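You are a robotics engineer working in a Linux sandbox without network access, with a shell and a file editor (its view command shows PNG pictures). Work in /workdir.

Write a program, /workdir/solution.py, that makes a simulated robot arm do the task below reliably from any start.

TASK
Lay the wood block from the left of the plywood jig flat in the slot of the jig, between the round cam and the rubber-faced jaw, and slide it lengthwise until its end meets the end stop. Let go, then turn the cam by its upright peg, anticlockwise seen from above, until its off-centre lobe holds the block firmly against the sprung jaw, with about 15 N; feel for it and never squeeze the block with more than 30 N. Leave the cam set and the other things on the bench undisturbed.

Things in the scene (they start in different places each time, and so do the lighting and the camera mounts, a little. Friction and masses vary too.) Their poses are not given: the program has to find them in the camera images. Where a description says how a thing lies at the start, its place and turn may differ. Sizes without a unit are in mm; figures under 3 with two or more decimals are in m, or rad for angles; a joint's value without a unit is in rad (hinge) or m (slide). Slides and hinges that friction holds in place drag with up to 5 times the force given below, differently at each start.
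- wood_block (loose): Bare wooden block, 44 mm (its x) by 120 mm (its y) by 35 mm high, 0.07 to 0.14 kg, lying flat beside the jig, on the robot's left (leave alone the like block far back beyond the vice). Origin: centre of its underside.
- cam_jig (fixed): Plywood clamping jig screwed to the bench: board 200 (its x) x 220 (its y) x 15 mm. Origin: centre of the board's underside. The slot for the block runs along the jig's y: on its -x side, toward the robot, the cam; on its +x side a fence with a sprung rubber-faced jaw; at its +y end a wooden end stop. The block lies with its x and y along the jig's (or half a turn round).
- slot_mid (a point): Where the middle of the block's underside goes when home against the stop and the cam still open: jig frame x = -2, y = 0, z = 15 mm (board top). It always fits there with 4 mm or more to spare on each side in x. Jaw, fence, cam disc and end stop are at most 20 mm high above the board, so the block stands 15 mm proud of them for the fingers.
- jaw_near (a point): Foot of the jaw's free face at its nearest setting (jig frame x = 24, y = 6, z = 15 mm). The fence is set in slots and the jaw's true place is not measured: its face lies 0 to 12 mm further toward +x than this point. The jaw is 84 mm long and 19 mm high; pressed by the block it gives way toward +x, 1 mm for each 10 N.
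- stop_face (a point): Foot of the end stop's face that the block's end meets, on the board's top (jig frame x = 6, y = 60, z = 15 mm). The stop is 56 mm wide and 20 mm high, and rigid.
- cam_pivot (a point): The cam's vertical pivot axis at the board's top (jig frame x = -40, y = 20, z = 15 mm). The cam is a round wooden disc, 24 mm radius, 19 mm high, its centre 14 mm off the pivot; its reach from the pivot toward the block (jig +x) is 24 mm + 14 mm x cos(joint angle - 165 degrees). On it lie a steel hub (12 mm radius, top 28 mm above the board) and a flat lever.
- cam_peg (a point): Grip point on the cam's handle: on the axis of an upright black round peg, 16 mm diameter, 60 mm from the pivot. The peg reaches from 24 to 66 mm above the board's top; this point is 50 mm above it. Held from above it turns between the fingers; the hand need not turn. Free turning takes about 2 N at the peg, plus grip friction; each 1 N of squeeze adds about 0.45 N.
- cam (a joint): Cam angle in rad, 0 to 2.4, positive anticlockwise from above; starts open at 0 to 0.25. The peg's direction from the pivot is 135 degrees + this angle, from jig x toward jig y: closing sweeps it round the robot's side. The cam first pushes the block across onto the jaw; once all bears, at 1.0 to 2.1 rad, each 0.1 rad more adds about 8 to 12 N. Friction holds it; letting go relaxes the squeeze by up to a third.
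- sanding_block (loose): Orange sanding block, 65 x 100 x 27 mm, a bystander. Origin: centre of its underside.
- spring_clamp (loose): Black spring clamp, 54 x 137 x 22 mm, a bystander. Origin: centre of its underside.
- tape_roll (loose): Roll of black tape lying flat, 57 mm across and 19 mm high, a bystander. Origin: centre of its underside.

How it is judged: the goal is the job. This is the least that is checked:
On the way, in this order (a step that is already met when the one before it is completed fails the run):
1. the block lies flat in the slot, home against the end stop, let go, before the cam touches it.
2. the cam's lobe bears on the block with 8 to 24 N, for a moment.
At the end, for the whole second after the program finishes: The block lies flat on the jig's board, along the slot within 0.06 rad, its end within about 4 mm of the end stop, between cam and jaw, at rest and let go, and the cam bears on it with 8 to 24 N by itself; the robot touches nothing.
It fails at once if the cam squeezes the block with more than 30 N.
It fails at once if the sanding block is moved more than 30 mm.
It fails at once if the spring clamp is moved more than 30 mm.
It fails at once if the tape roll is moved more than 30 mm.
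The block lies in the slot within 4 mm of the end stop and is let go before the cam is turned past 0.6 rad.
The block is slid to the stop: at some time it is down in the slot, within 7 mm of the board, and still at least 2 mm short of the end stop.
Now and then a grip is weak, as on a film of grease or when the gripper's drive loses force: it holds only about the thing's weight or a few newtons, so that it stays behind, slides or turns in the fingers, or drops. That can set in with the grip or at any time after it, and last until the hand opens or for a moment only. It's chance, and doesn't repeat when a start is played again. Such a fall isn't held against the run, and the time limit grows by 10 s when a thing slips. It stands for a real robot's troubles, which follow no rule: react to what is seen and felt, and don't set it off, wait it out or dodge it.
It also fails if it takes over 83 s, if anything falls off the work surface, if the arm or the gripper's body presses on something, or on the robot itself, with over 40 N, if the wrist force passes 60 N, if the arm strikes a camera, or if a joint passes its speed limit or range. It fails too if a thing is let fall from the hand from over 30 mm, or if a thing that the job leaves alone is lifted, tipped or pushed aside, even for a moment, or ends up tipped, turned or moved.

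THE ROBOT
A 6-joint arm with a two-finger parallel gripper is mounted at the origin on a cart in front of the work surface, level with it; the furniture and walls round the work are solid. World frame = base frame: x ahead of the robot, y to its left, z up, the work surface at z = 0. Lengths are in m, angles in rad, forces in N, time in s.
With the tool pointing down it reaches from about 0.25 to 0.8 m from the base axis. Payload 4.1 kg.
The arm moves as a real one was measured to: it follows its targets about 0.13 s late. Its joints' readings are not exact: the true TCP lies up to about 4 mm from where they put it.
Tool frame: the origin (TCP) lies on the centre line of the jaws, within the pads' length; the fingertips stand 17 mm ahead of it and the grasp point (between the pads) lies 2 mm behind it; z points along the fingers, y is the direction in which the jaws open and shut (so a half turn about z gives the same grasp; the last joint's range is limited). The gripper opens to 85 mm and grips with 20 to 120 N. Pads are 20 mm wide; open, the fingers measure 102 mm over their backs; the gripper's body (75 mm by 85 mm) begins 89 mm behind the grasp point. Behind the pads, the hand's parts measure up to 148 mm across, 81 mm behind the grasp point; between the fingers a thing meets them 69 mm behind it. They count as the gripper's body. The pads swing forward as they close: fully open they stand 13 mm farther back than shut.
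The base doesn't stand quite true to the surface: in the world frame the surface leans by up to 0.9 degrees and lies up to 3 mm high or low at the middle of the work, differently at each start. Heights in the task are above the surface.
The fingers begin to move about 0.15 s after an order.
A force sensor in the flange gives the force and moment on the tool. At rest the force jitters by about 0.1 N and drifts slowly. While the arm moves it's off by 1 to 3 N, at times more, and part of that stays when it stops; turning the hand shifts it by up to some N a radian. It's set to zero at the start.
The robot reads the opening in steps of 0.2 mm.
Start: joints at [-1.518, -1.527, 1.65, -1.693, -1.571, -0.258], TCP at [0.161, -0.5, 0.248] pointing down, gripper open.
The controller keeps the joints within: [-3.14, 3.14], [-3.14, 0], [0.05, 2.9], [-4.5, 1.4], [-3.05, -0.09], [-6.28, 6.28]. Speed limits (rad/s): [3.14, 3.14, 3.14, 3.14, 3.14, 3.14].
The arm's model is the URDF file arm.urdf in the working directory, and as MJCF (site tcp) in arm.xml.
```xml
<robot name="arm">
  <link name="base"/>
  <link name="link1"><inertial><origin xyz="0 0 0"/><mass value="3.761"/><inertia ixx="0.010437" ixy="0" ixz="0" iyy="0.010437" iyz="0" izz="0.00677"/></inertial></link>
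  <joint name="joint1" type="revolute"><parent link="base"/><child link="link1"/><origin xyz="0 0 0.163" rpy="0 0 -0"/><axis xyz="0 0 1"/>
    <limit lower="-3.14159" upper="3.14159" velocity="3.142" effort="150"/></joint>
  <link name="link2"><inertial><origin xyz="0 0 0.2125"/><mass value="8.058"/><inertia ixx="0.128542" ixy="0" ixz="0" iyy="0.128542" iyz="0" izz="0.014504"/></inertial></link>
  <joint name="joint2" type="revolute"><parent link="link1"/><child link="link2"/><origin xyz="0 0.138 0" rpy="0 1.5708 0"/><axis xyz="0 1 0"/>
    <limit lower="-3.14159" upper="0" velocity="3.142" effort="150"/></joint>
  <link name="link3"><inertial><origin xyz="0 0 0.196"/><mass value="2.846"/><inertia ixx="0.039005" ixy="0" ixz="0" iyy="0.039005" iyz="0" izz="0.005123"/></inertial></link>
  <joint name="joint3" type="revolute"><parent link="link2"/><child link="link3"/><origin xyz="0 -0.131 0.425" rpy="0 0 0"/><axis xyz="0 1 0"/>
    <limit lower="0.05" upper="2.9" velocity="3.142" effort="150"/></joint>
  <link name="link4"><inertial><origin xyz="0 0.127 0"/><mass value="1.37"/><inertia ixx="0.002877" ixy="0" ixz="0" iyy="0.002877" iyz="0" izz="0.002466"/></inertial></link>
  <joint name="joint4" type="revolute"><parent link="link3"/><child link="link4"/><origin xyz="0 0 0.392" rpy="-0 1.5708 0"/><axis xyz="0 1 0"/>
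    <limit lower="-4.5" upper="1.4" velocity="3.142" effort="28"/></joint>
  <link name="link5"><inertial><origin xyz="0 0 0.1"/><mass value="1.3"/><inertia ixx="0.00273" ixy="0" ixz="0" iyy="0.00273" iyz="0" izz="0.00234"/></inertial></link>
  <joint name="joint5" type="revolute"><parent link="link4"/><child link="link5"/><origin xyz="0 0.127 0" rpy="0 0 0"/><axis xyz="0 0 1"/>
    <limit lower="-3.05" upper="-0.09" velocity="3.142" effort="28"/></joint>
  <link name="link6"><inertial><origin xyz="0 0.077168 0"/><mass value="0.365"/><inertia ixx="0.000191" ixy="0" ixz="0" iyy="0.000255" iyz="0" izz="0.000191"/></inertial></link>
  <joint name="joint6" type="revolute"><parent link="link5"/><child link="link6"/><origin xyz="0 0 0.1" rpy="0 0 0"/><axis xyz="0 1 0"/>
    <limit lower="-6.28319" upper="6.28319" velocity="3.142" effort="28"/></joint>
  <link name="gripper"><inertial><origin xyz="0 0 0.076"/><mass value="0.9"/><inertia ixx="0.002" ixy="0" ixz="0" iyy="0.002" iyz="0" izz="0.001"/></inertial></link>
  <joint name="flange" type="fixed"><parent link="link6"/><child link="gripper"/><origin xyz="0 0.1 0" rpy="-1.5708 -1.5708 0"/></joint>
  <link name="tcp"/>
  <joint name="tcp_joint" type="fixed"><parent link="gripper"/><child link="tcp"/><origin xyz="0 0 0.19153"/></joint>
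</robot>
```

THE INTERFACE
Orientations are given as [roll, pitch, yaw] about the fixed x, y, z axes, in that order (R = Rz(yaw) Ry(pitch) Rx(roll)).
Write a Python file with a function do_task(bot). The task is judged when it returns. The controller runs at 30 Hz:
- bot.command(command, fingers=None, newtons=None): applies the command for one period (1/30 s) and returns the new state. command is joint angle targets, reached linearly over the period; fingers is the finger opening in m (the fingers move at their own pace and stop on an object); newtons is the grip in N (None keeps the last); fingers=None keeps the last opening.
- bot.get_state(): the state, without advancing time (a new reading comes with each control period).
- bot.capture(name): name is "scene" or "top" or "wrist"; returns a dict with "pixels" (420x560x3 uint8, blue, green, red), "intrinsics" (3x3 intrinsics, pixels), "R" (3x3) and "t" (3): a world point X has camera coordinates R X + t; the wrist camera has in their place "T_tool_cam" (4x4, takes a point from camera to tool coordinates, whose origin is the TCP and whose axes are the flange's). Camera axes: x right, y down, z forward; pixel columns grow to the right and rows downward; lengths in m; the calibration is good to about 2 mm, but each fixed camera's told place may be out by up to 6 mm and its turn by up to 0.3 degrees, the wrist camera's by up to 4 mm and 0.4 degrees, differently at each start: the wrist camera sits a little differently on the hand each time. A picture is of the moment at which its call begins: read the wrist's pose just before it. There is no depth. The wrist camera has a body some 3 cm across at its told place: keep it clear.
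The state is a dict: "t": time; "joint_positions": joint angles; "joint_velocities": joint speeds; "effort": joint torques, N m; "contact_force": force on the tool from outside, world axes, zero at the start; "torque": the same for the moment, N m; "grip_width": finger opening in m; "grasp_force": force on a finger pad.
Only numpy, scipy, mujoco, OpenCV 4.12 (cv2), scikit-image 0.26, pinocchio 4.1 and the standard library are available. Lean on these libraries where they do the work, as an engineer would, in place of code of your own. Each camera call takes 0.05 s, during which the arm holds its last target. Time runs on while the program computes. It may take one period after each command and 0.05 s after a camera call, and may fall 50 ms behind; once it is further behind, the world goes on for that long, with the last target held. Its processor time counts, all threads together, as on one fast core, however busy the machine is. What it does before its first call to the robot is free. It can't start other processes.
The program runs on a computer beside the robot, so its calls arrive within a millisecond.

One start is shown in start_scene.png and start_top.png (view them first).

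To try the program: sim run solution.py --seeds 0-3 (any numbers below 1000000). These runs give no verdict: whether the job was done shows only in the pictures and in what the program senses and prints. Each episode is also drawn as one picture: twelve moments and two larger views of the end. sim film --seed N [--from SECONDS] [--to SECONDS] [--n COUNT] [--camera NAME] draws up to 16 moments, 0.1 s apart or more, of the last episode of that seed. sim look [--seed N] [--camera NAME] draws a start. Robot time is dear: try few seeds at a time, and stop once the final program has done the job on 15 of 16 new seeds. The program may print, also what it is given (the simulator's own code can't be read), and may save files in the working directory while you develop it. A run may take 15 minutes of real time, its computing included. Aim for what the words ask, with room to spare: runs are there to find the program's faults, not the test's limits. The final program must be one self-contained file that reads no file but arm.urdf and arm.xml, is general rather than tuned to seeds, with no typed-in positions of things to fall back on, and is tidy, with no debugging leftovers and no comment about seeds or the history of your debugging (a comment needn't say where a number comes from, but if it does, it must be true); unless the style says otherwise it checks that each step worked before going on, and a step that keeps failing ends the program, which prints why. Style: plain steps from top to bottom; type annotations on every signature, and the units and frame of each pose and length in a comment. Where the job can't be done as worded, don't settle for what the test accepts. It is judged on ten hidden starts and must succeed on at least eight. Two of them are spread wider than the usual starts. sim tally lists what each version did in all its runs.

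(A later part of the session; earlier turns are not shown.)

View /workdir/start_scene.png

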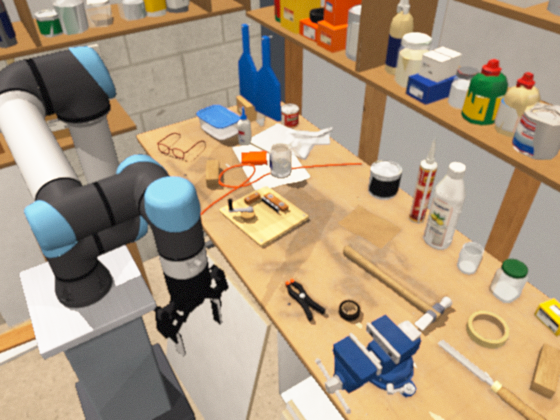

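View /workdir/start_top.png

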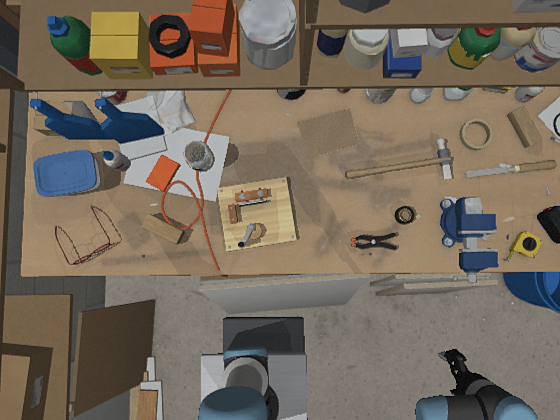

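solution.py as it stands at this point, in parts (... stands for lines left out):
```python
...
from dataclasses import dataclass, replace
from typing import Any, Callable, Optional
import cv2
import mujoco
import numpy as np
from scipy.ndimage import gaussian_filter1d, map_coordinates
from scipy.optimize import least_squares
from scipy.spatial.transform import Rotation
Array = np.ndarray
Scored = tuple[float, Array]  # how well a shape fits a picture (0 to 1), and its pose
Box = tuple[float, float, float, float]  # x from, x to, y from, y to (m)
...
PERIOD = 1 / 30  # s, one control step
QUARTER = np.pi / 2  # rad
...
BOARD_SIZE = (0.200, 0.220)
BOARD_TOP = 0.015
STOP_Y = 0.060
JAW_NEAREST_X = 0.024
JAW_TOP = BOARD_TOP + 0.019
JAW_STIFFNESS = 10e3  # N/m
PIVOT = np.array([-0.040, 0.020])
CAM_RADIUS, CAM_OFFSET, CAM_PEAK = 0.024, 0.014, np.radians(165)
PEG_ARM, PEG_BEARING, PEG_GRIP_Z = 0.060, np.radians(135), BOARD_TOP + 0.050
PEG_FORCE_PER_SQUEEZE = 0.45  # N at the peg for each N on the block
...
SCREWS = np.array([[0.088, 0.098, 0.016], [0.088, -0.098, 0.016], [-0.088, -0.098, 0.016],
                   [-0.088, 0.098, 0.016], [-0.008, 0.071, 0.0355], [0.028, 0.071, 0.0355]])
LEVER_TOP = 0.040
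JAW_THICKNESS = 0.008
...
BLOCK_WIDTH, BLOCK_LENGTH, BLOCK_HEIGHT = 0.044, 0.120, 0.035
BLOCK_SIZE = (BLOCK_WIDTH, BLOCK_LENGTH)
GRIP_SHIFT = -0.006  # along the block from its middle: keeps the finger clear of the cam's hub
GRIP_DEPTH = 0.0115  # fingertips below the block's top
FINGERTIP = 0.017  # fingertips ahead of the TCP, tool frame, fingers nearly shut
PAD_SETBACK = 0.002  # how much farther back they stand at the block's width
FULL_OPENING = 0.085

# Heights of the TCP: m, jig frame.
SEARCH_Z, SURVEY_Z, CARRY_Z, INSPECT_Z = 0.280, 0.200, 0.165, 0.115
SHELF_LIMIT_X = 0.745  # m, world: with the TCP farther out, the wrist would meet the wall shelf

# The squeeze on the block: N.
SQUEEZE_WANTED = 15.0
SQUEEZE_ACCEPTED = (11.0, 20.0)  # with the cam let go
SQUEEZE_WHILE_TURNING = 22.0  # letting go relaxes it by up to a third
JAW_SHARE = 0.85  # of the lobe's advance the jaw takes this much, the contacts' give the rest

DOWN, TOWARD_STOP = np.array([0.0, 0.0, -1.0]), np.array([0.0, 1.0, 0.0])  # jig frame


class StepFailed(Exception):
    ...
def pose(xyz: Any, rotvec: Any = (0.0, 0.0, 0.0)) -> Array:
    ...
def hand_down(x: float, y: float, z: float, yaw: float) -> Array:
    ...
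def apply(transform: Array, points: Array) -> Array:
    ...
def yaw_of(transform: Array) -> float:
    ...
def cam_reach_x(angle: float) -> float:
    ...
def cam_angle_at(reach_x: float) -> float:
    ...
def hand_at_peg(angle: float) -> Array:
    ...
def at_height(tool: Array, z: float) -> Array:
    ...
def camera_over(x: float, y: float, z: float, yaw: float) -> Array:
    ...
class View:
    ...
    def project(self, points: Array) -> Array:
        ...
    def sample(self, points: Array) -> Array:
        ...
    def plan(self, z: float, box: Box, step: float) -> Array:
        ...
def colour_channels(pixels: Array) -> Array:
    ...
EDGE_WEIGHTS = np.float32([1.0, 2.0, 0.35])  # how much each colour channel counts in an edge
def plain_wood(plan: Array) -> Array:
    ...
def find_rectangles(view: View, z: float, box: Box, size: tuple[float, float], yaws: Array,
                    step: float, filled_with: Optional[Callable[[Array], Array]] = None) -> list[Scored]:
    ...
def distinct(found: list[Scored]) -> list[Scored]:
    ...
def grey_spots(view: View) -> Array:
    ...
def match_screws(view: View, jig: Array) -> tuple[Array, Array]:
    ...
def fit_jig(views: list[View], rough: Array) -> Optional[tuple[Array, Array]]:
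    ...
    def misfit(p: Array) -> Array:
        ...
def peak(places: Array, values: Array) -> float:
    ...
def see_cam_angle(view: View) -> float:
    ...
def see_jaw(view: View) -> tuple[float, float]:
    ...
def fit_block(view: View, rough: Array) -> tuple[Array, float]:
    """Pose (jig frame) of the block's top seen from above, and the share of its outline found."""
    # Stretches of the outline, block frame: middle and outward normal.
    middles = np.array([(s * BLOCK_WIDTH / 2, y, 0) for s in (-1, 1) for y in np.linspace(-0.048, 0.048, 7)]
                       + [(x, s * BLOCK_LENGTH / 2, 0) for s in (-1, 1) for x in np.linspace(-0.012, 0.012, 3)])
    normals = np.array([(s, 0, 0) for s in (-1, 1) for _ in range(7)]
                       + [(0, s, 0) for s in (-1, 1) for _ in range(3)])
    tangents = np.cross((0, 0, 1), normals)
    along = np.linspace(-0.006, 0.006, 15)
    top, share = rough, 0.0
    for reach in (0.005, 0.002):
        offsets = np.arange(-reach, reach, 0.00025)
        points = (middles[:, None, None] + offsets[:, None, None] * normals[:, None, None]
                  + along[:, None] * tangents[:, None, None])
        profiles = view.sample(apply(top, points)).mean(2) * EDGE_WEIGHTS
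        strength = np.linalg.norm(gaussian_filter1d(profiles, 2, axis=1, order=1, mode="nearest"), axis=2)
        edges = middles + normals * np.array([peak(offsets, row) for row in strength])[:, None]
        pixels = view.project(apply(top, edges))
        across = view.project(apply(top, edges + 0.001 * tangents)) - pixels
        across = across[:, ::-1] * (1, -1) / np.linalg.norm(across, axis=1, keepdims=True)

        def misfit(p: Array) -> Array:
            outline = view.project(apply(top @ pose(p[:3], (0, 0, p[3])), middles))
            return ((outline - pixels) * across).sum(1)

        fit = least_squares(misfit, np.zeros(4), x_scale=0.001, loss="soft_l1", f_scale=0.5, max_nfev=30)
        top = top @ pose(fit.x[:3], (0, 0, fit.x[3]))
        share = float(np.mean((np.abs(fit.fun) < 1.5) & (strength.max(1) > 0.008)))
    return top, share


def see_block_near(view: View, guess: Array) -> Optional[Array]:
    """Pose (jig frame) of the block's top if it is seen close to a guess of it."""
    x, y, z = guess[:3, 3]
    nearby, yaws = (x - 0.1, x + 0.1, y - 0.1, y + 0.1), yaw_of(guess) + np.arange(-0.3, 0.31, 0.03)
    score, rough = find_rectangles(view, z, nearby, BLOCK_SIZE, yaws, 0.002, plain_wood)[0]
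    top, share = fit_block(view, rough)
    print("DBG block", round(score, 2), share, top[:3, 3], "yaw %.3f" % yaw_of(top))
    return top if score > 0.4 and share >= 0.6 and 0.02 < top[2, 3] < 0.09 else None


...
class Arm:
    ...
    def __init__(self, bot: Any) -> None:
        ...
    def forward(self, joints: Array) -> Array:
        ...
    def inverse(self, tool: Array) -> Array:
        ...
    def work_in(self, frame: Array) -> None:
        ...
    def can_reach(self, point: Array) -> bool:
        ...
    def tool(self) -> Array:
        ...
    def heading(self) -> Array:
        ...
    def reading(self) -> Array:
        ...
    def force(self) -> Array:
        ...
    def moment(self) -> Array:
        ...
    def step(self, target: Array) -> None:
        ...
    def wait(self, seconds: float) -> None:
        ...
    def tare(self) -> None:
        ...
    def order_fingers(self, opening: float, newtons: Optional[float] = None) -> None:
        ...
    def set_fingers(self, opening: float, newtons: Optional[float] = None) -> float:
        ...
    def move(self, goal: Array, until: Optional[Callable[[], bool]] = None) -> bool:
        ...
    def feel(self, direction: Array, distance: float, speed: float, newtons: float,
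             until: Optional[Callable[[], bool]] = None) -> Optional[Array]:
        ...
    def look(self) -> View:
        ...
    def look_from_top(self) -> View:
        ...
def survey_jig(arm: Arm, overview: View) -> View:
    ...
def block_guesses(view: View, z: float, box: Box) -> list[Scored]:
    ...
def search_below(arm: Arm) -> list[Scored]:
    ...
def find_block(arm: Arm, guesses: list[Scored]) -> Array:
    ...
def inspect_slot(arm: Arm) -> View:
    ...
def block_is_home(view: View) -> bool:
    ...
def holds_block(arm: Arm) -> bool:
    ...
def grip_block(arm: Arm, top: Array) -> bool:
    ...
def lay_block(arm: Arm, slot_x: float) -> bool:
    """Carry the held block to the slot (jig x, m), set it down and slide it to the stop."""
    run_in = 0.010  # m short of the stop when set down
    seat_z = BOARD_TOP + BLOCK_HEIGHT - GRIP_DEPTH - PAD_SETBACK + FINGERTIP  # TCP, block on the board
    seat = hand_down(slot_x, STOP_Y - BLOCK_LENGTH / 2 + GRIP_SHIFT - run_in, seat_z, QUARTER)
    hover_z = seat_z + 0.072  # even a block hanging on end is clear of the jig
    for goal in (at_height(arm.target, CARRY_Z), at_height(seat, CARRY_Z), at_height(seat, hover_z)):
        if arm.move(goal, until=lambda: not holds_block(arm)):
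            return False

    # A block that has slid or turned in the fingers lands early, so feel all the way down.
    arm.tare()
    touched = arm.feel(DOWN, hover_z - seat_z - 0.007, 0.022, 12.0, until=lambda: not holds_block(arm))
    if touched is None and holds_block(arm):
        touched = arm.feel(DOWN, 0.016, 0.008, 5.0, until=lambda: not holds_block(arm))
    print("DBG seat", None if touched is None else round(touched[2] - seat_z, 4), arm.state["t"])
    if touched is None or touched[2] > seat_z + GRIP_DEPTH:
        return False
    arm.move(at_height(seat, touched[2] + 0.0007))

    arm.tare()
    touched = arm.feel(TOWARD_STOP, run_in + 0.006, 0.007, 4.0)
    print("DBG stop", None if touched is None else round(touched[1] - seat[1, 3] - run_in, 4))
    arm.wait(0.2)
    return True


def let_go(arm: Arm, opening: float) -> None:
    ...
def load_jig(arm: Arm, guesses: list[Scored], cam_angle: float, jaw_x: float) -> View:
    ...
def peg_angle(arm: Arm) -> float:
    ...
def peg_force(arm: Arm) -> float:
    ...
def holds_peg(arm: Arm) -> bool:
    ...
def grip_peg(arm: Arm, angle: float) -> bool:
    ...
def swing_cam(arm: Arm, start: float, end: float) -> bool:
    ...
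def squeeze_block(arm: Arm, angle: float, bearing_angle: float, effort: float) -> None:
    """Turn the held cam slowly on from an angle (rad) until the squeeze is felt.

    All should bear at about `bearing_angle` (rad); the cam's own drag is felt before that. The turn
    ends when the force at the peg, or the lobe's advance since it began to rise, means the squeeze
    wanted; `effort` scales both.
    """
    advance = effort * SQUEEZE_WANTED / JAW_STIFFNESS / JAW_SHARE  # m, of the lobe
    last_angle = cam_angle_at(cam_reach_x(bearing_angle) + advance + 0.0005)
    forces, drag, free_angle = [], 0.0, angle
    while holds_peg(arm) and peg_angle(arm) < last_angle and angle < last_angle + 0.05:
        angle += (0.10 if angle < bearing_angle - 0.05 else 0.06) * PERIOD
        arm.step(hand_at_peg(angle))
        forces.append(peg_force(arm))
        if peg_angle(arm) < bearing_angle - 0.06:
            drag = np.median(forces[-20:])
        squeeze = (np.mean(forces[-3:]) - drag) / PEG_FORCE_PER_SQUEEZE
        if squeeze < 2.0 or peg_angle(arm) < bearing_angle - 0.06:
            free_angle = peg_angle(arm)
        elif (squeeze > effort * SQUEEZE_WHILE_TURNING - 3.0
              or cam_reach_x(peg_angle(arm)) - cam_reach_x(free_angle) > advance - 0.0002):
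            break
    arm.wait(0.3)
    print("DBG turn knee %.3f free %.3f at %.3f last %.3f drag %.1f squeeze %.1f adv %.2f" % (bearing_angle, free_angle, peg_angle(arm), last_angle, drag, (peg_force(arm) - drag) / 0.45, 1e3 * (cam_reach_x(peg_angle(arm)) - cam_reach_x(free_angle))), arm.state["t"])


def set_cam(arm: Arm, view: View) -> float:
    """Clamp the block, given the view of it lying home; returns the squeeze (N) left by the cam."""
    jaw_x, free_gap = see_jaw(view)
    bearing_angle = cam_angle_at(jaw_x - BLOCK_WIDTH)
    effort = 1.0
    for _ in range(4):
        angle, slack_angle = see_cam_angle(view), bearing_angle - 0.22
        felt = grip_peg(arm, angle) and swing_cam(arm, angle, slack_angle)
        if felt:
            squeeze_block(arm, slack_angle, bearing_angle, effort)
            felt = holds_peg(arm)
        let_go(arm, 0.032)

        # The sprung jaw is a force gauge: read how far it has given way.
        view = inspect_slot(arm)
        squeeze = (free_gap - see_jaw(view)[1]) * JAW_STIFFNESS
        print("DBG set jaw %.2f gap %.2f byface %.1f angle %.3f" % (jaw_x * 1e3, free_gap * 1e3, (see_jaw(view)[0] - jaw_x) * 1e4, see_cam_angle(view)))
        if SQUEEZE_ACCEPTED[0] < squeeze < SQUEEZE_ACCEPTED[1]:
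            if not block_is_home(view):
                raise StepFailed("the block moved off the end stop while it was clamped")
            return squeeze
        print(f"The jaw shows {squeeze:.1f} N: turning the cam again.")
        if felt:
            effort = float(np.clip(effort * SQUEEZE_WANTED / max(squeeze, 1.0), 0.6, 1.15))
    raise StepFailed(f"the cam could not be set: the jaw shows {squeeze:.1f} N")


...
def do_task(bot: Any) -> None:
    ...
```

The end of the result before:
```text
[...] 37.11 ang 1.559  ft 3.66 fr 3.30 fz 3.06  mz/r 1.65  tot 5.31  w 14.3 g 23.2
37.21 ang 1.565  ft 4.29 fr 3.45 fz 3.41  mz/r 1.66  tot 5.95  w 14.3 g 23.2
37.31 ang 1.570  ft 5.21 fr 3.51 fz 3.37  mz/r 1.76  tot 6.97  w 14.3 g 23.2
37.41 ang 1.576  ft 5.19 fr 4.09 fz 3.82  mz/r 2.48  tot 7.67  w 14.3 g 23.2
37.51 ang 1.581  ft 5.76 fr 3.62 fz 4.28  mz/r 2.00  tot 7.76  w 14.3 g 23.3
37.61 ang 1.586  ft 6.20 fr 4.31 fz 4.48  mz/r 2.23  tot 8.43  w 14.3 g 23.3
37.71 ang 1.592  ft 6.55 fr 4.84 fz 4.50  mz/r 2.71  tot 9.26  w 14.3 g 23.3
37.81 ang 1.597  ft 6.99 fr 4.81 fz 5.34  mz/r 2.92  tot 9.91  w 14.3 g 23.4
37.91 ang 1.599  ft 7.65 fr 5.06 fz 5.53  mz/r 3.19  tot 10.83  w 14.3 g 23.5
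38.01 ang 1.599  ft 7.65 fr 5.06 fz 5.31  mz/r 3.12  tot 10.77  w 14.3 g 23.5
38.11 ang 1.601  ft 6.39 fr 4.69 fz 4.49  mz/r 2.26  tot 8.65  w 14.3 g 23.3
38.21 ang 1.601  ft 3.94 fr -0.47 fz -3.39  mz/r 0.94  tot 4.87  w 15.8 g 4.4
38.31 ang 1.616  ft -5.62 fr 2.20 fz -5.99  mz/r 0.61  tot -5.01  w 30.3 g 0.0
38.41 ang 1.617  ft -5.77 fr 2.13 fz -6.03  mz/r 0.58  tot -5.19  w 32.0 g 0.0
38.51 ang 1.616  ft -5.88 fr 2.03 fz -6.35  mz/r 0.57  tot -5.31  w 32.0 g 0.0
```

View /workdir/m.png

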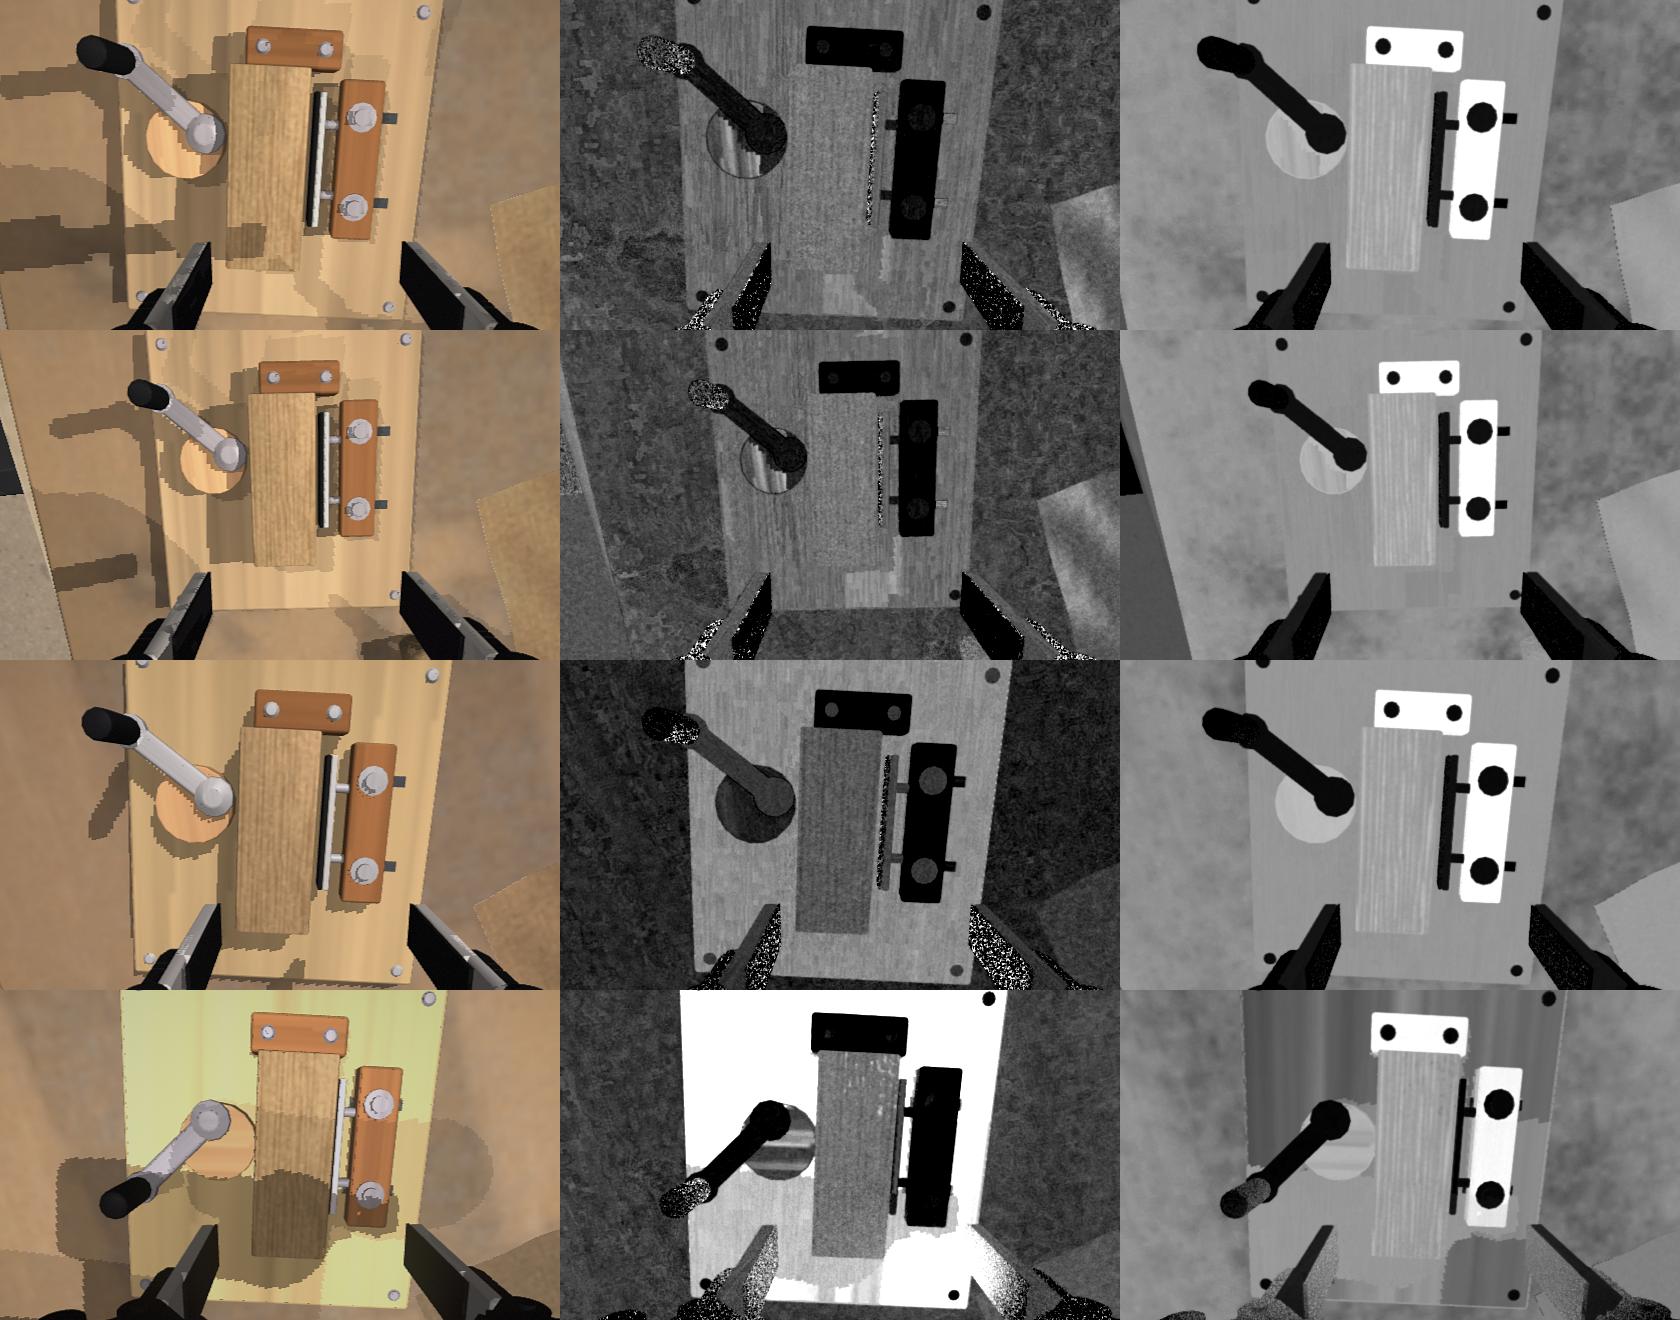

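```bash
cd /workdir; cat dev/edh.py > dev/ed3.py; cat >> dev/ed3.py <<'E'
rep('''        edges = middles + normals * np.array([peak(offsets, row) for row in strength])[:, None]
''','''        # A clear edge close by counts for more than a stronger one of a neighbour farther off.
        merit = strength / (strength + 0.01) * np.exp(-(offsets / reach) ** 2)
        edges = middles + normals * np.array([peak(offsets, row) for row in merit])[:, None]
''')
rep("for reach in (0.005, 0.002):","for reach in (0.005, 0.003, 0.003):")
rep('''def see_block_near''','''def grain(view: View, top: Array) -> float:
    """Contrast of the fine lengthwise stripes on a face (pose in the jig frame); plywood has next to none."""
    x, y = np.meshgrid(np.linspace(-0.014, 0.014, 57), np.linspace(-0.048, 0.048, 96))
    brightness = view.sample(apply(top, np.stack([x, y, np.zeros(x.shape)], -1)))[..., 2]
    strips = brightness.reshape(12, 8, -1).mean(1)
    return float(np.median(np.abs(strips - gaussian_filter1d(strips, 3, axis=1, mode="nearest"))))


def see_block_near''')
rep('''round(score, 2), share,''','''round(score, 2), share, "grain %.4f" % grain(view, top),''')
open('solution.py','w').write(s)
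E
python3 dev/ed3.py; cat > dev/t6.py <<'E'
exec(open('dev/ld.py').read())
np.set_printoptions(precision=4)
for f in sorted(glob.glob('data/b_*')):
  o=pickle.load(open(f,'rb'));print(f)
  for i in range(3,min(9,len(o['shots']))):
    v=view(o,i);c=v.camera[:3,3];print(i,c[2].round(2),end=' ')
    if np.hypot(*c[:2])<.07:block_is_home(v)
    else: see_block_near(v,block_guesses(v,.035,(c[0]-.1,c[0]+.1,c[1]-.12,c[1]+.1))[0][1])
E
python3 dev/t6.py
```

```text
data/b_17356.pk
3 0.37 DBG block 0.27 0.45 grain 0.0028 [-0.0247 -0.0305  0.0629] yaw -0.066
4 0.34 DBG block 0.81 1.0 grain 0.0152 [-0.0712  0.2903  0.0356] yaw 0.021
5 0.29 DBG block 0.81 1.0 grain 0.0183 [-0.0027 -0.0008  0.05  ] yaw 0.001
6 0.45 DBG block 0.75 1.0 grain 0.0137 [-0.0025 -0.0007  0.0518] yaw -0.001
7 0.45 DBG block 0.78 1.0 grain 0.0111 [-0.0028 -0.0013  0.0529] yaw 0.002
8 0.34 DBG block 0.81 1.0 grain 0.0161 [-0.0024 -0.0004  0.0508] yaw -0.003
data/b_17823.pk
3 0.38 DBG block 0.39 0.65 grain 0.0040 [ 0.0104 -0.0388  0.0422] yaw -0.060
4 0.34 DBG block 0.74 1.0 grain 0.0138 [-0.2584  0.3015  0.0353] yaw 0.400
5 0.29 DBG block 0.88 1.0 grain 0.0171 [ 0.0008 -0.0008  0.0503] yaw -0.000
6 0.29 DBG block 0.82 1.0 grain 0.0165 [ 0.0101 -0.0005  0.0502] yaw -0.001
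data/b_4473.pk
3 0.37 DBG block 0.29 0.5 grain 0.0025 [ 0.0021 -0.0035  0.0528] yaw -0.030
4 0.32 DBG block 0.8 1.0 grain 0.0148 [-0.1062  0.2952  0.0349] yaw -0.452
5 0.29 DBG block 0.61 0.9 grain 0.0169 [-0.0004 -0.0008  0.0498] yaw 0.005
6 0.29 DBG block 0.66 1.0 grain 0.0179 [ 0.0082 -0.0005  0.0502] yaw 0.002
data/b_52414.pk
3 0.38 DBG block 0.31 0.55 grain 0.0017 [-0.0071 -0.003   0.0548] yaw -0.051
4 0.34 DBG block 0.77 1.0 grain 0.0156 [-0.1606  0.3082  0.0345] yaw -0.109
5 0.29 DBG block 0.81 1.0 grain 0.0181 [-0.0018 -0.0007  0.0502] yaw -0.001
6 0.29 DBG block 0.82 1.0 grain 0.0181 [ 0.0046 -0.0006  0.0502] yaw -0.001
data/b_59287.pk
3 0.37 DBG block 0.5 0.55 grain 0.0020 [-0.0008 -0.0019  0.0496] yaw -0.104
4 0.3 DBG block 0.69 1.0 grain 0.0164 [0.0369 0.2419 0.0346] yaw -0.431
5 0.29 DBG block 0.55 1.0 grain 0.0176 [-0.0008 -0.0011  0.0493] yaw -0.019
6 0.29 DBG block 0.65 0.95 grain 0.0170 [ 0.0048 -0.0008  0.049 ] yaw 0.006
data/b_70953.pk
3 0.37 DBG block 0.33 0.6 grain 0.0034 [0.0062 0.0197 0.0483] yaw 0.019
4 0.34 DBG block 0.76 1.0 grain 0.0148 [-0.1051  0.4198  0.0345] yaw 0.464
5 0.29 DBG block 0.86 1.0 grain 0.0175 [ 0.0008 -0.0005  0.0506] yaw 0.001
6 0.29 DBG block 0.81 1.0 grain 0.0178 [ 0.0104 -0.0002  0.0507] yaw -0.003
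```

```bash
cd /workdir; cat dev/edh.py > dev/ed4.py; cat >> dev/ed4.py <<'E'
rep("    return top if score > 0.4 and share >= 0.6 and 0.02 < top[2, 3] < 0.09 else None","    is_block = score > 0.3 and share >= 0.5 and grain(view, top) > 0.007 and 0.02 < top[2, 3] < 0.09\n    return top if is_block else None")
rep("arm.feel(DOWN, 0.016, 0.008, 5.0,","arm.feel(DOWN, 0.016, 0.008, 3.5,")
rep("run_in + 0.006, 0.007, 4.0)","run_in + 0.005, 0.007, 2.5)")
rep("SQUEEZE_ACCEPTED = (11.0, 20.0)","SQUEEZE_ACCEPTED = (10.5, 20.0)")
rep("SQUEEZE_WHILE_TURNING = 22.0","SQUEEZE_WHILE_TURNING = 23.0")
rep("effort * SQUEEZE_WHILE_TURNING - 3.0","effort * SQUEEZE_WHILE_TURNING - 2.0")
rep("0.6, 1.15))","0.6, 1.1))")
open('solution.py','w').write(s)
E
python3 dev/ed4.py; sed -n '/^# -* finding things/,$p' solution.py
cat > dev/drop.py <<'E'

# Development only: the fingers give way once during the carry.
_cmd = _Rec.command
def _command(s, q, fingers=None, newtons=None):
    if not hasattr(s, 'n'): s.n = None; s.k = int(s.shots[0]['pixels'].sum()) % 100000 if s.shots else 0
    if s.n is None and s.log and s.log[-1]['grasp_force'] > 20: s.n = 0
    if s.n is not None:
        s.n += 1; at = DROP_AT.get(s.k, 50)
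        if s.n == at: fingers = 0.06; print('INJECT', s.log[-1]['t'])
        if s.n == at + 7: fingers = 0.0
    return _cmd(s, q, fingers, newtons)
_Rec.command = _command
E
cat > dev/godrop.sh <<'E'
cat solution.py dev/wrap.py dev/drop.py > dev/recdrop.py; echo "DROP_AT=$2" >> dev/recdrop.py; sim run dev/recdrop.py --seeds $1
E
```

```bash
cd /workdir; sh dev/godrop.sh 25,4,11 "{17356:42,17823:48,52414:35}"
```

```text
# ---------------------------------------------------------------- finding things

def survey_jig(arm: Arm, overview: View) -> View:
    """Find the jig, calibrate camera and force sensor over it and take it as the working frame.

    Returns a close view of the jig.
    """
    bench = (0.30, 0.90, -0.35, 0.35)  # m, world: the part ahead of the robot
    boards = find_rectangles(overview, BOARD_TOP, bench, BOARD_SIZE, np.arange(-0.8, 0.8, 0.025), 0.0025)
    arm.move(pose((0.05, 0.08, 0.05)) @ arm.target)
    for board in [board for _, board in boards if arm.can_reach(board[:3, 3])][:3]:
        rough = board @ pose((0, 0, -BOARD_TOP))
        views, headings, zeros = [], [], []
        for yaw in (-QUARTER, 0.0, QUARTER):
            arm.move(rough @ hand_down(0, 0, SURVEY_Z, yaw) @ pose((-0.035, 0, 0)))
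            views.append(arm.look())
            arm.tare()
            headings.append(np.r_[arm.heading(), 1])
            zeros.append(arm.zero)
        fitted = fit_jig(views, rough)
        if fitted is not None:
            jig, arm.mount = fitted
            arm.swing = np.linalg.solve(headings, zeros)[:2]
            arm.work_in(jig)
            return replace(views[-1], camera=np.linalg.inv(jig) @ views[-1].camera @ arm.mount)
        arm.move(rough @ hand_down(0, 0, SURVEY_Z, 0))
    raise StepFailed("the jig was not found")


def block_guesses(view: View, z: float, box: Box) -> list[Scored]:
    """Likely poses (jig frame) of the block's top at height z (m) within a box."""
    yaws = np.arange(-QUARTER, QUARTER, 0.05)
    return find_rectangles(view, z, box, BLOCK_SIZE, yaws, 0.002, plain_wood)


def search_below(arm: Arm) -> list[Scored]:
    """Likely poses (jig frame) of the top of a block that was left somewhere under the hand."""
    x, y = arm.target[:2, 3]
    guesses = []
    for yaw in (0.0, QUARTER):
        arm.move(camera_over(x, y, SEARCH_Z, yaw))
        view = arm.look()
        for z in (BLOCK_HEIGHT, BLOCK_HEIGHT + 0.025):  # on the bench, on the jig
            guesses += block_guesses(view, z, (x - 0.2, x + 0.2, y - 0.2, y + 0.2))
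    return distinct(guesses)


def find_block(arm: Arm, guesses: list[Scored]) -> Array:
    """Look at the guesses in turn, from right above; returns the pose (jig frame) of the block's top."""
    reachable = [guess for _, guess in guesses if arm.can_reach(guess[:3, 3])]
    for guess in reachable[:4]:
        for _ in range(3):
            if abs(yaw_of(guess)) > 1.1 * QUARTER:
                guess = guess @ pose((0, 0, 0), (0, 0, np.pi))
            arm.move(camera_over(*guess[:2, 3], CARRY_Z, yaw_of(guess) + QUARTER))
            top = see_block_near(arm.look(), guess)
            if top is None:
                break
            if np.linalg.norm(top[:2, 3] - guess[:2, 3]) < 0.015:
                return top
            guess = top
    raise StepFailed("the wood block was not found")


def inspect_slot(arm: Arm) -> View:
    """A picture of the slot from right above, a little askew so that no edge follows a pixel row."""
    arm.move(camera_over(0.004, 0.006, INSPECT_Z, QUARTER + 0.05))
    return arm.look()


def block_is_home(view: View) -> bool:
    """Whether the view shows the block flat on the board, along the slot and at the stop."""
    home = pose((0, STOP_Y - BLOCK_LENGTH / 2, BOARD_TOP + BLOCK_HEIGHT))
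    top = see_block_near(view, home)
    if top is None:
        return False
    near = np.abs(top[:3, 3] - home[:3, 3]) < (0.020, 0.003, 0.006)
    return bool(near.all() and abs(yaw_of(top)) < 0.08)


# ---------------------------------------------------------------- the block

def holds_block(arm: Arm) -> bool:
    """Whether the block still keeps the fingers apart."""
    return arm.state["grip_width"] > 0.028


def grip_block(arm: Arm, top: Array) -> bool:
    """Feel the height of the block's top (pose in the jig frame), then grip it just below that."""
    x, y, z = apply(top, np.array([0, GRIP_SHIFT, 0]))
    over = hand_down(x, y, z + FINGERTIP + 0.012, yaw_of(top) + QUARTER)
    arm.order_fingers(0.024, 30)
    arm.move(at_height(over, CARRY_Z - 0.01))
    arm.move(over)
    arm.tare()
    touched = arm.feel(DOWN, 0.035, 0.010, 3.0)
    if touched is None:
        return False
    print("DBG touch %.4f" % (touched[2] - FINGERTIP - z))
    arm.move(at_height(over, touched[2] + 0.002))
    arm.set_fingers(BLOCK_WIDTH + 0.016)
    arm.feel(DOWN, 0.002 + GRIP_DEPTH + PAD_SETBACK, 0.020, 6.0)
    print("DBG width", arm.set_fingers(0.0, 30), arm.state["t"])
    return holds_block(arm)


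def lay_block(arm: Arm, slot_x: float) -> bool:
    """Carry the held block to the slot (jig x, m), set it down and slide it to the stop."""
    run_in = 0.010  # m short of the stop when set down
    seat_z = BOARD_TOP + BLOCK_HEIGHT - GRIP_DEPTH - PAD_SETBACK + FINGERTIP  # TCP, block on the board
    seat = hand_down(slot_x, STOP_Y - BLOCK_LENGTH / 2 + GRIP_SHIFT - run_in, seat_z, QUARTER)
    hover_z = seat_z + 0.072  # even a block hanging on end is clear of the jig
    for goal in (at_height(arm.target, CARRY_Z), at_height(seat, CARRY_Z), at_height(seat, hover_z)):
        if arm.move(goal, until=lambda: not holds_block(arm)):
            return False

    # A block that has slid or turned in the fingers lands early, so feel all the way down.
    arm.tare()
    touched = arm.feel(DOWN, hover_z - seat_z - 0.007, 0.022, 12.0, until=lambda: not holds_block(arm))
    if touched is None and holds_block(arm):
        touched = arm.feel(DOWN, 0.016, 0.008, 3.5, until=lambda: not holds_block(arm))
    print("DBG seat", None if touched is None else round(touched[2] - seat_z, 4), arm.state["t"])
    if touched is None or touched[2] > seat_z + GRIP_DEPTH:
        return False
    arm.move(at_height(seat, touched[2] + 0.0007))

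    arm.tare()
    touched = arm.feel(TOWARD_STOP, run_in + 0.005, 0.007, 2.5)
    print("DBG stop", None if touched is None else round(touched[1] - seat[1, 3] - run_in, 4))
    arm.wait(0.2)
    return True


def let_go(arm: Arm, opening: float) -> None:
    """Open the fingers to an opening (m), lift the hand straight up and open it fully."""
    arm.set_fingers(opening)
    arm.move(at_height(arm.target, max(INSPECT_Z, arm.target[2, 3])))
    arm.order_fingers(FULL_OPENING)


def load_jig(arm: Arm, guesses: list[Scored], cam_angle: float, jaw_x: float) -> View:
    """Bring the block home, midway between cam (rad) and jaw (jig x, m); returns the view that shows it."""
    for _ in range(4):
        top = find_block(arm, guesses)
        laid = grip_block(arm, top) and lay_block(arm, (cam_reach_x(cam_angle) + jaw_x) / 2)
        let_go(arm, max(BLOCK_WIDTH, arm.state["grip_width"]) + 0.007)
        if laid:
            view = inspect_slot(arm)
            if block_is_home(view):
                return view
        print("The block is not home: looking for it again.")
        guesses = search_below(arm)
    raise StepFailed("the block could not be laid against the end stop")


# ---------------------------------------------------------------- the cam

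def peg_angle(arm: Arm) -> float:
    """Cam angle (rad) that the measured TCP stands at."""
    x, y = arm.tool()[:2, 3] - PIVOT
    return float(np.arctan2(y, x) % (2 * np.pi) - PEG_BEARING)


def peg_force(arm: Arm) -> float:
    """The hand's anticlockwise moment about the pivot, as a force (N) at the peg."""
    (x, y), force = arm.tool()[:2, 3] - PIVOT, arm.force()
    return float(-(x * force[1] - y * force[0] + arm.moment()[2]) / PEG_ARM)


def holds_peg(arm: Arm) -> bool:
    """Whether the fingers are firmly on the peg."""
    return 0.011 < arm.state["grip_width"] < 0.018 and arm.state["grasp_force"] > 8


def grip_peg(arm: Arm, angle: float) -> bool:
    """Grip the peg from above, the cam standing at an angle (rad)."""
    on_peg = hand_at_peg(angle)
    arm.order_fingers(0.036, 20)
    arm.move(at_height(on_peg, INSPECT_Z))
    arm.move(at_height(on_peg, PEG_GRIP_Z + 0.038))
    arm.tare()
    if arm.feel(DOWN, 0.038, 0.030, 6.0) is not None:
        return False
    arm.tare()
    arm.set_fingers(0.0, 20)
    return holds_peg(arm)


def swing_cam(arm: Arm, start: float, end: float) -> bool:
    """Turn the held cam freely from one angle to another (rad); False if it binds or the grip fails."""
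    for t in np.linspace(0, 1, int((0.4 + abs(end - start) / 0.5) / PERIOD)):
        arm.step(hand_at_peg(start + (end - start) * (1 - np.cos(np.pi * t)) / 2))
        if abs(peg_force(arm)) > 20 or not holds_peg(arm):
            return False
    return True


def squeeze_block(arm: Arm, angle: float, bearing_angle: float, effort: float) -> None:
    """Turn the held cam slowly on from an angle (rad) until the squeeze is felt.

    All should bear at about `bearing_angle` (rad); the cam's own drag is felt before that. The turn
    ends when the force at the peg, or the lobe's advance since it began to rise, means the squeeze
    wanted; `effort` scales both.
    """
    advance = effort * SQUEEZE_WANTED / JAW_STIFFNESS / JAW_SHARE  # m, of the lobe
    last_angle = cam_angle_at(cam_reach_x(bearing_angle) + advance + 0.0005)
    forces, drag, free_angle = [], 0.0, angle
    while holds_peg(arm) and peg_angle(arm) < last_angle and angle < last_angle + 0.05:
        angle += (0.10 if angle < bearing_angle - 0.05 else 0.06) * PERIOD
        arm.step(hand_at_peg(angle))
        forces.append(peg_force(arm))
        if peg_angle(arm) < bearing_angle - 0.06:
            drag = np.median(forces[-20:])
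        squeeze = (np.mean(forces[-3:]) - drag) / PEG_FORCE_PER_SQUEEZE
        if squeeze < 2.0 or peg_angle(arm) < bearing_angle - 0.06:
            free_angle = peg_angle(arm)
        elif (squeeze > effort * SQUEEZE_WHILE_TURNING - 2.0
              or cam_reach_x(peg_angle(arm)) - cam_reach_x(free_angle) > advance - 0.0002):
            break
    arm.wait(0.3)
    print("DBG turn knee %.3f free %.3f at %.3f last %.3f drag %.1f squeeze %.1f adv %.2f" % (bearing_angle, free_angle, peg_angle(arm), last_angle, drag, (peg_force(arm) - drag) / 0.45, 1e3 * (cam_reach_x(peg_angle(arm)) - cam_reach_x(free_angle))), arm.state["t"])


def set_cam(arm: Arm, view: View) -> float:
    """Clamp the block, given the view of it lying home; returns the squeeze (N) left by the cam."""
    jaw_x, free_gap = see_jaw(view)
    bearing_angle = cam_angle_at(jaw_x - BLOCK_WIDTH)
    effort = 1.0
    for _ in range(4):
        angle, slack_angle = see_cam_angle(view), bearing_angle - 0.22
        felt = grip_peg(arm, angle) and swing_cam(arm, angle, slack_angle)
        if felt:
            squeeze_block(arm, slack_angle, bearing_angle, effort)
            felt = holds_peg(arm)
        let_go(arm, 0.032)

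        # The sprung jaw is a force gauge: read how far it has given way.
        view = inspect_slot(arm)
        squeeze = (free_gap - see_jaw(view)[1]) * JAW_STIFFNESS
        print("DBG set jaw %.2f gap %.2f byface %.1f angle %.3f" % (jaw_x * 1e3, free_gap * 1e3, (see_jaw(view)[0] - jaw_x) * 1e4, see_cam_angle(view)))
        if SQUEEZE_ACCEPTED[0] < squeeze < SQUEEZE_ACCEPTED[1]:
            if not block_is_home(view):
                raise StepFailed("the block moved off the end stop while it was clamped")
            return squeeze
        print(f"The jaw shows {squeeze:.1f} N: turning the cam again.")
        if felt:
            effort = float(np.clip(effort * SQUEEZE_WANTED / max(squeeze, 1.0), 0.6, 1.1))
    raise StepFailed(f"the cam could not be set: the jaw shows {squeeze:.1f} N")


# ---------------------------------------------------------------- the job

def do_task(bot: Any) -> None:
    """Do the job, or print why it was given up."""
    arm = Arm(bot)
    try:
        # 1. Find the jig; from here on all poses are in its frame.
        overview = arm.look_from_top()
        view = survey_jig(arm, overview)
        cam_angle, (jaw_x, _) = see_cam_angle(view), see_jaw(view)

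        # 2. Pick out the block on the jig's left.
        overview = replace(overview, camera=np.linalg.inv(arm.frame) @ overview.camera)
        guesses = block_guesses(overview, BLOCK_HEIGHT, (-0.38, 0.38, BOARD_SIZE[1] / 2 - 0.02, 0.70))

        # 3. Lay it in the slot, slide it to the stop and let go.
        view = load_jig(arm, guesses, cam_angle, jaw_x)

        # 4. Turn the cam until it holds the block.
        squeeze = set_cam(arm, view)
        print(f"Done: the block is at the stop and the jaw shows a squeeze of {squeeze:.1f} N.")
    except StepFailed as failure:
        print(f"Stopped: {failure}.")
```

```text
seed 25: ran (70.95 s, 1.65 s of it while the program computed)
  peaks (forces smoothed over 0.04 s; joint_speed as a share of its limit): {'wrist_N': 23.16, 'joint_speed': 0.65}
  printed:
    DBG block 0.8 1.0 grain 0.0155 [-0.0712  0.2903  0.0356] yaw 0.021
    DBG touch 0.0000
    DBG width 0.042966 13.55
    INJECT 14.8167
    The block is not home: looking for it again.
    DBG block 0.44 0.5 grain 0.0161 [0.0434 0.1368 0.0519] yaw 0.759
    DBG touch 0.0075
    DBG width 0.033108 25.0167
    DBG seat 0.015 29.95
    The block is not home: looking for it again.
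    DBG block 0.6 0.85 grain 0.0199 [-0.0005 -0.009   0.0609] yaw 0.012
    DBG touch -0.0007
    DBG width 0.032736 40.0
    DBG seat 0.0106 44.5333
    DBG stop 0.0004
    DBG block 0.49 0.5 grain 0.0194 [-0.0036 -0.0016  0.0592] yaw -0.116
    The block is not home: looking for it again.
    DBG block 0.58 0.9 grain 0.0205 [ 0.0021 -0.0006  0.0596] yaw -0.000
    DBG touch 0.0007
    DBG width 0.032736 57.65
    DBG seat 0.0106 62.1833
    DBG stop -0.0002
    DBG block 0.49 0.4 grain 0.0194 [-0.0036 -0.0016  0.0591] yaw -0.116
    The block is not home: looking for it again.
    Stopped: the block could not be laid against the end stop.
    data/b_17356.pk
seed 4: stopped at 23.02 s: the force at the wrist passed 60 N (23.02 s, 0.63 s of it while the program computed)
  peaks (forces smoothed over 0.04 s; joint_speed as a share of its limit): {'wrist_N': 71.65, 'joint_speed': 0.64}
  printed:
    DBG block 0.76 1.0 grain 0.0137 [-0.2585  0.3015  0.0352] yaw 0.400
    DBG touch 0.0042
    DBG width 0.04278 13.8167
    INJECT 15.2833
    The block is not home: looking for it again.
    DBG block 0.37 0.65 grain 0.0148 [-0.0367  0.0846  0.0361] yaw 0.181
    DBG block 0.36 0.75 grain 0.0154 [-0.0379  0.0831  0.0281] yaw 0.179
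    data/b_17823.pk
seed 11: ran (49.4 s, 0.87 s of it while the program computed)
  peaks (forces smoothed over 0.04 s; joint_speed as a share of its limit): {'wrist_N': 15.46, 'joint_speed': 0.67}
  printed:
    DBG block 0.75 1.0 grain 0.0154 [-0.1606  0.3082  0.0346] yaw -0.108
    DBG touch 0.0023
    DBG width 0.04278 13.6917
    INJECT 14.725
    The block is not home: looking for it again.
    DBG block 0.79 1.0 grain 0.0152 [-0.161   0.305   0.0348] yaw -0.109
    DBG touch 0.0020
    DBG width 0.04278 24.0667
    DBG seat 0.0028 30.4333
    DBG stop -0.0001
    DBG block 0.81 1.0 grain 0.0180 [-0.0017 -0.0006  0.0501] yaw -0.001
    DBG turn knee 1.055 free 1.079 at 1.199 last 1.219 drag 3.8 squeeze 21.5 adv 1.66 45.9167
    DBG set jaw 24.48 gap 33.62 byface 16.0 angle 1.221
    DBG block 0.82 1.0 grain 0.0182 [ 0.0047 -0.0006  0.0502] yaw -0.000
    Done: the block is at the stop and the jaw shows a squeeze of 15.9 N.
    data/b_52414.pk
seed 4 drawn, picture: /workdir/pics/film_17_4.png
seed 11 drawn, picture: /workdir/pics/film_17_11.png
seed 25 drawn, picture: /workdir/pics/film_17_25.png
3 run
```

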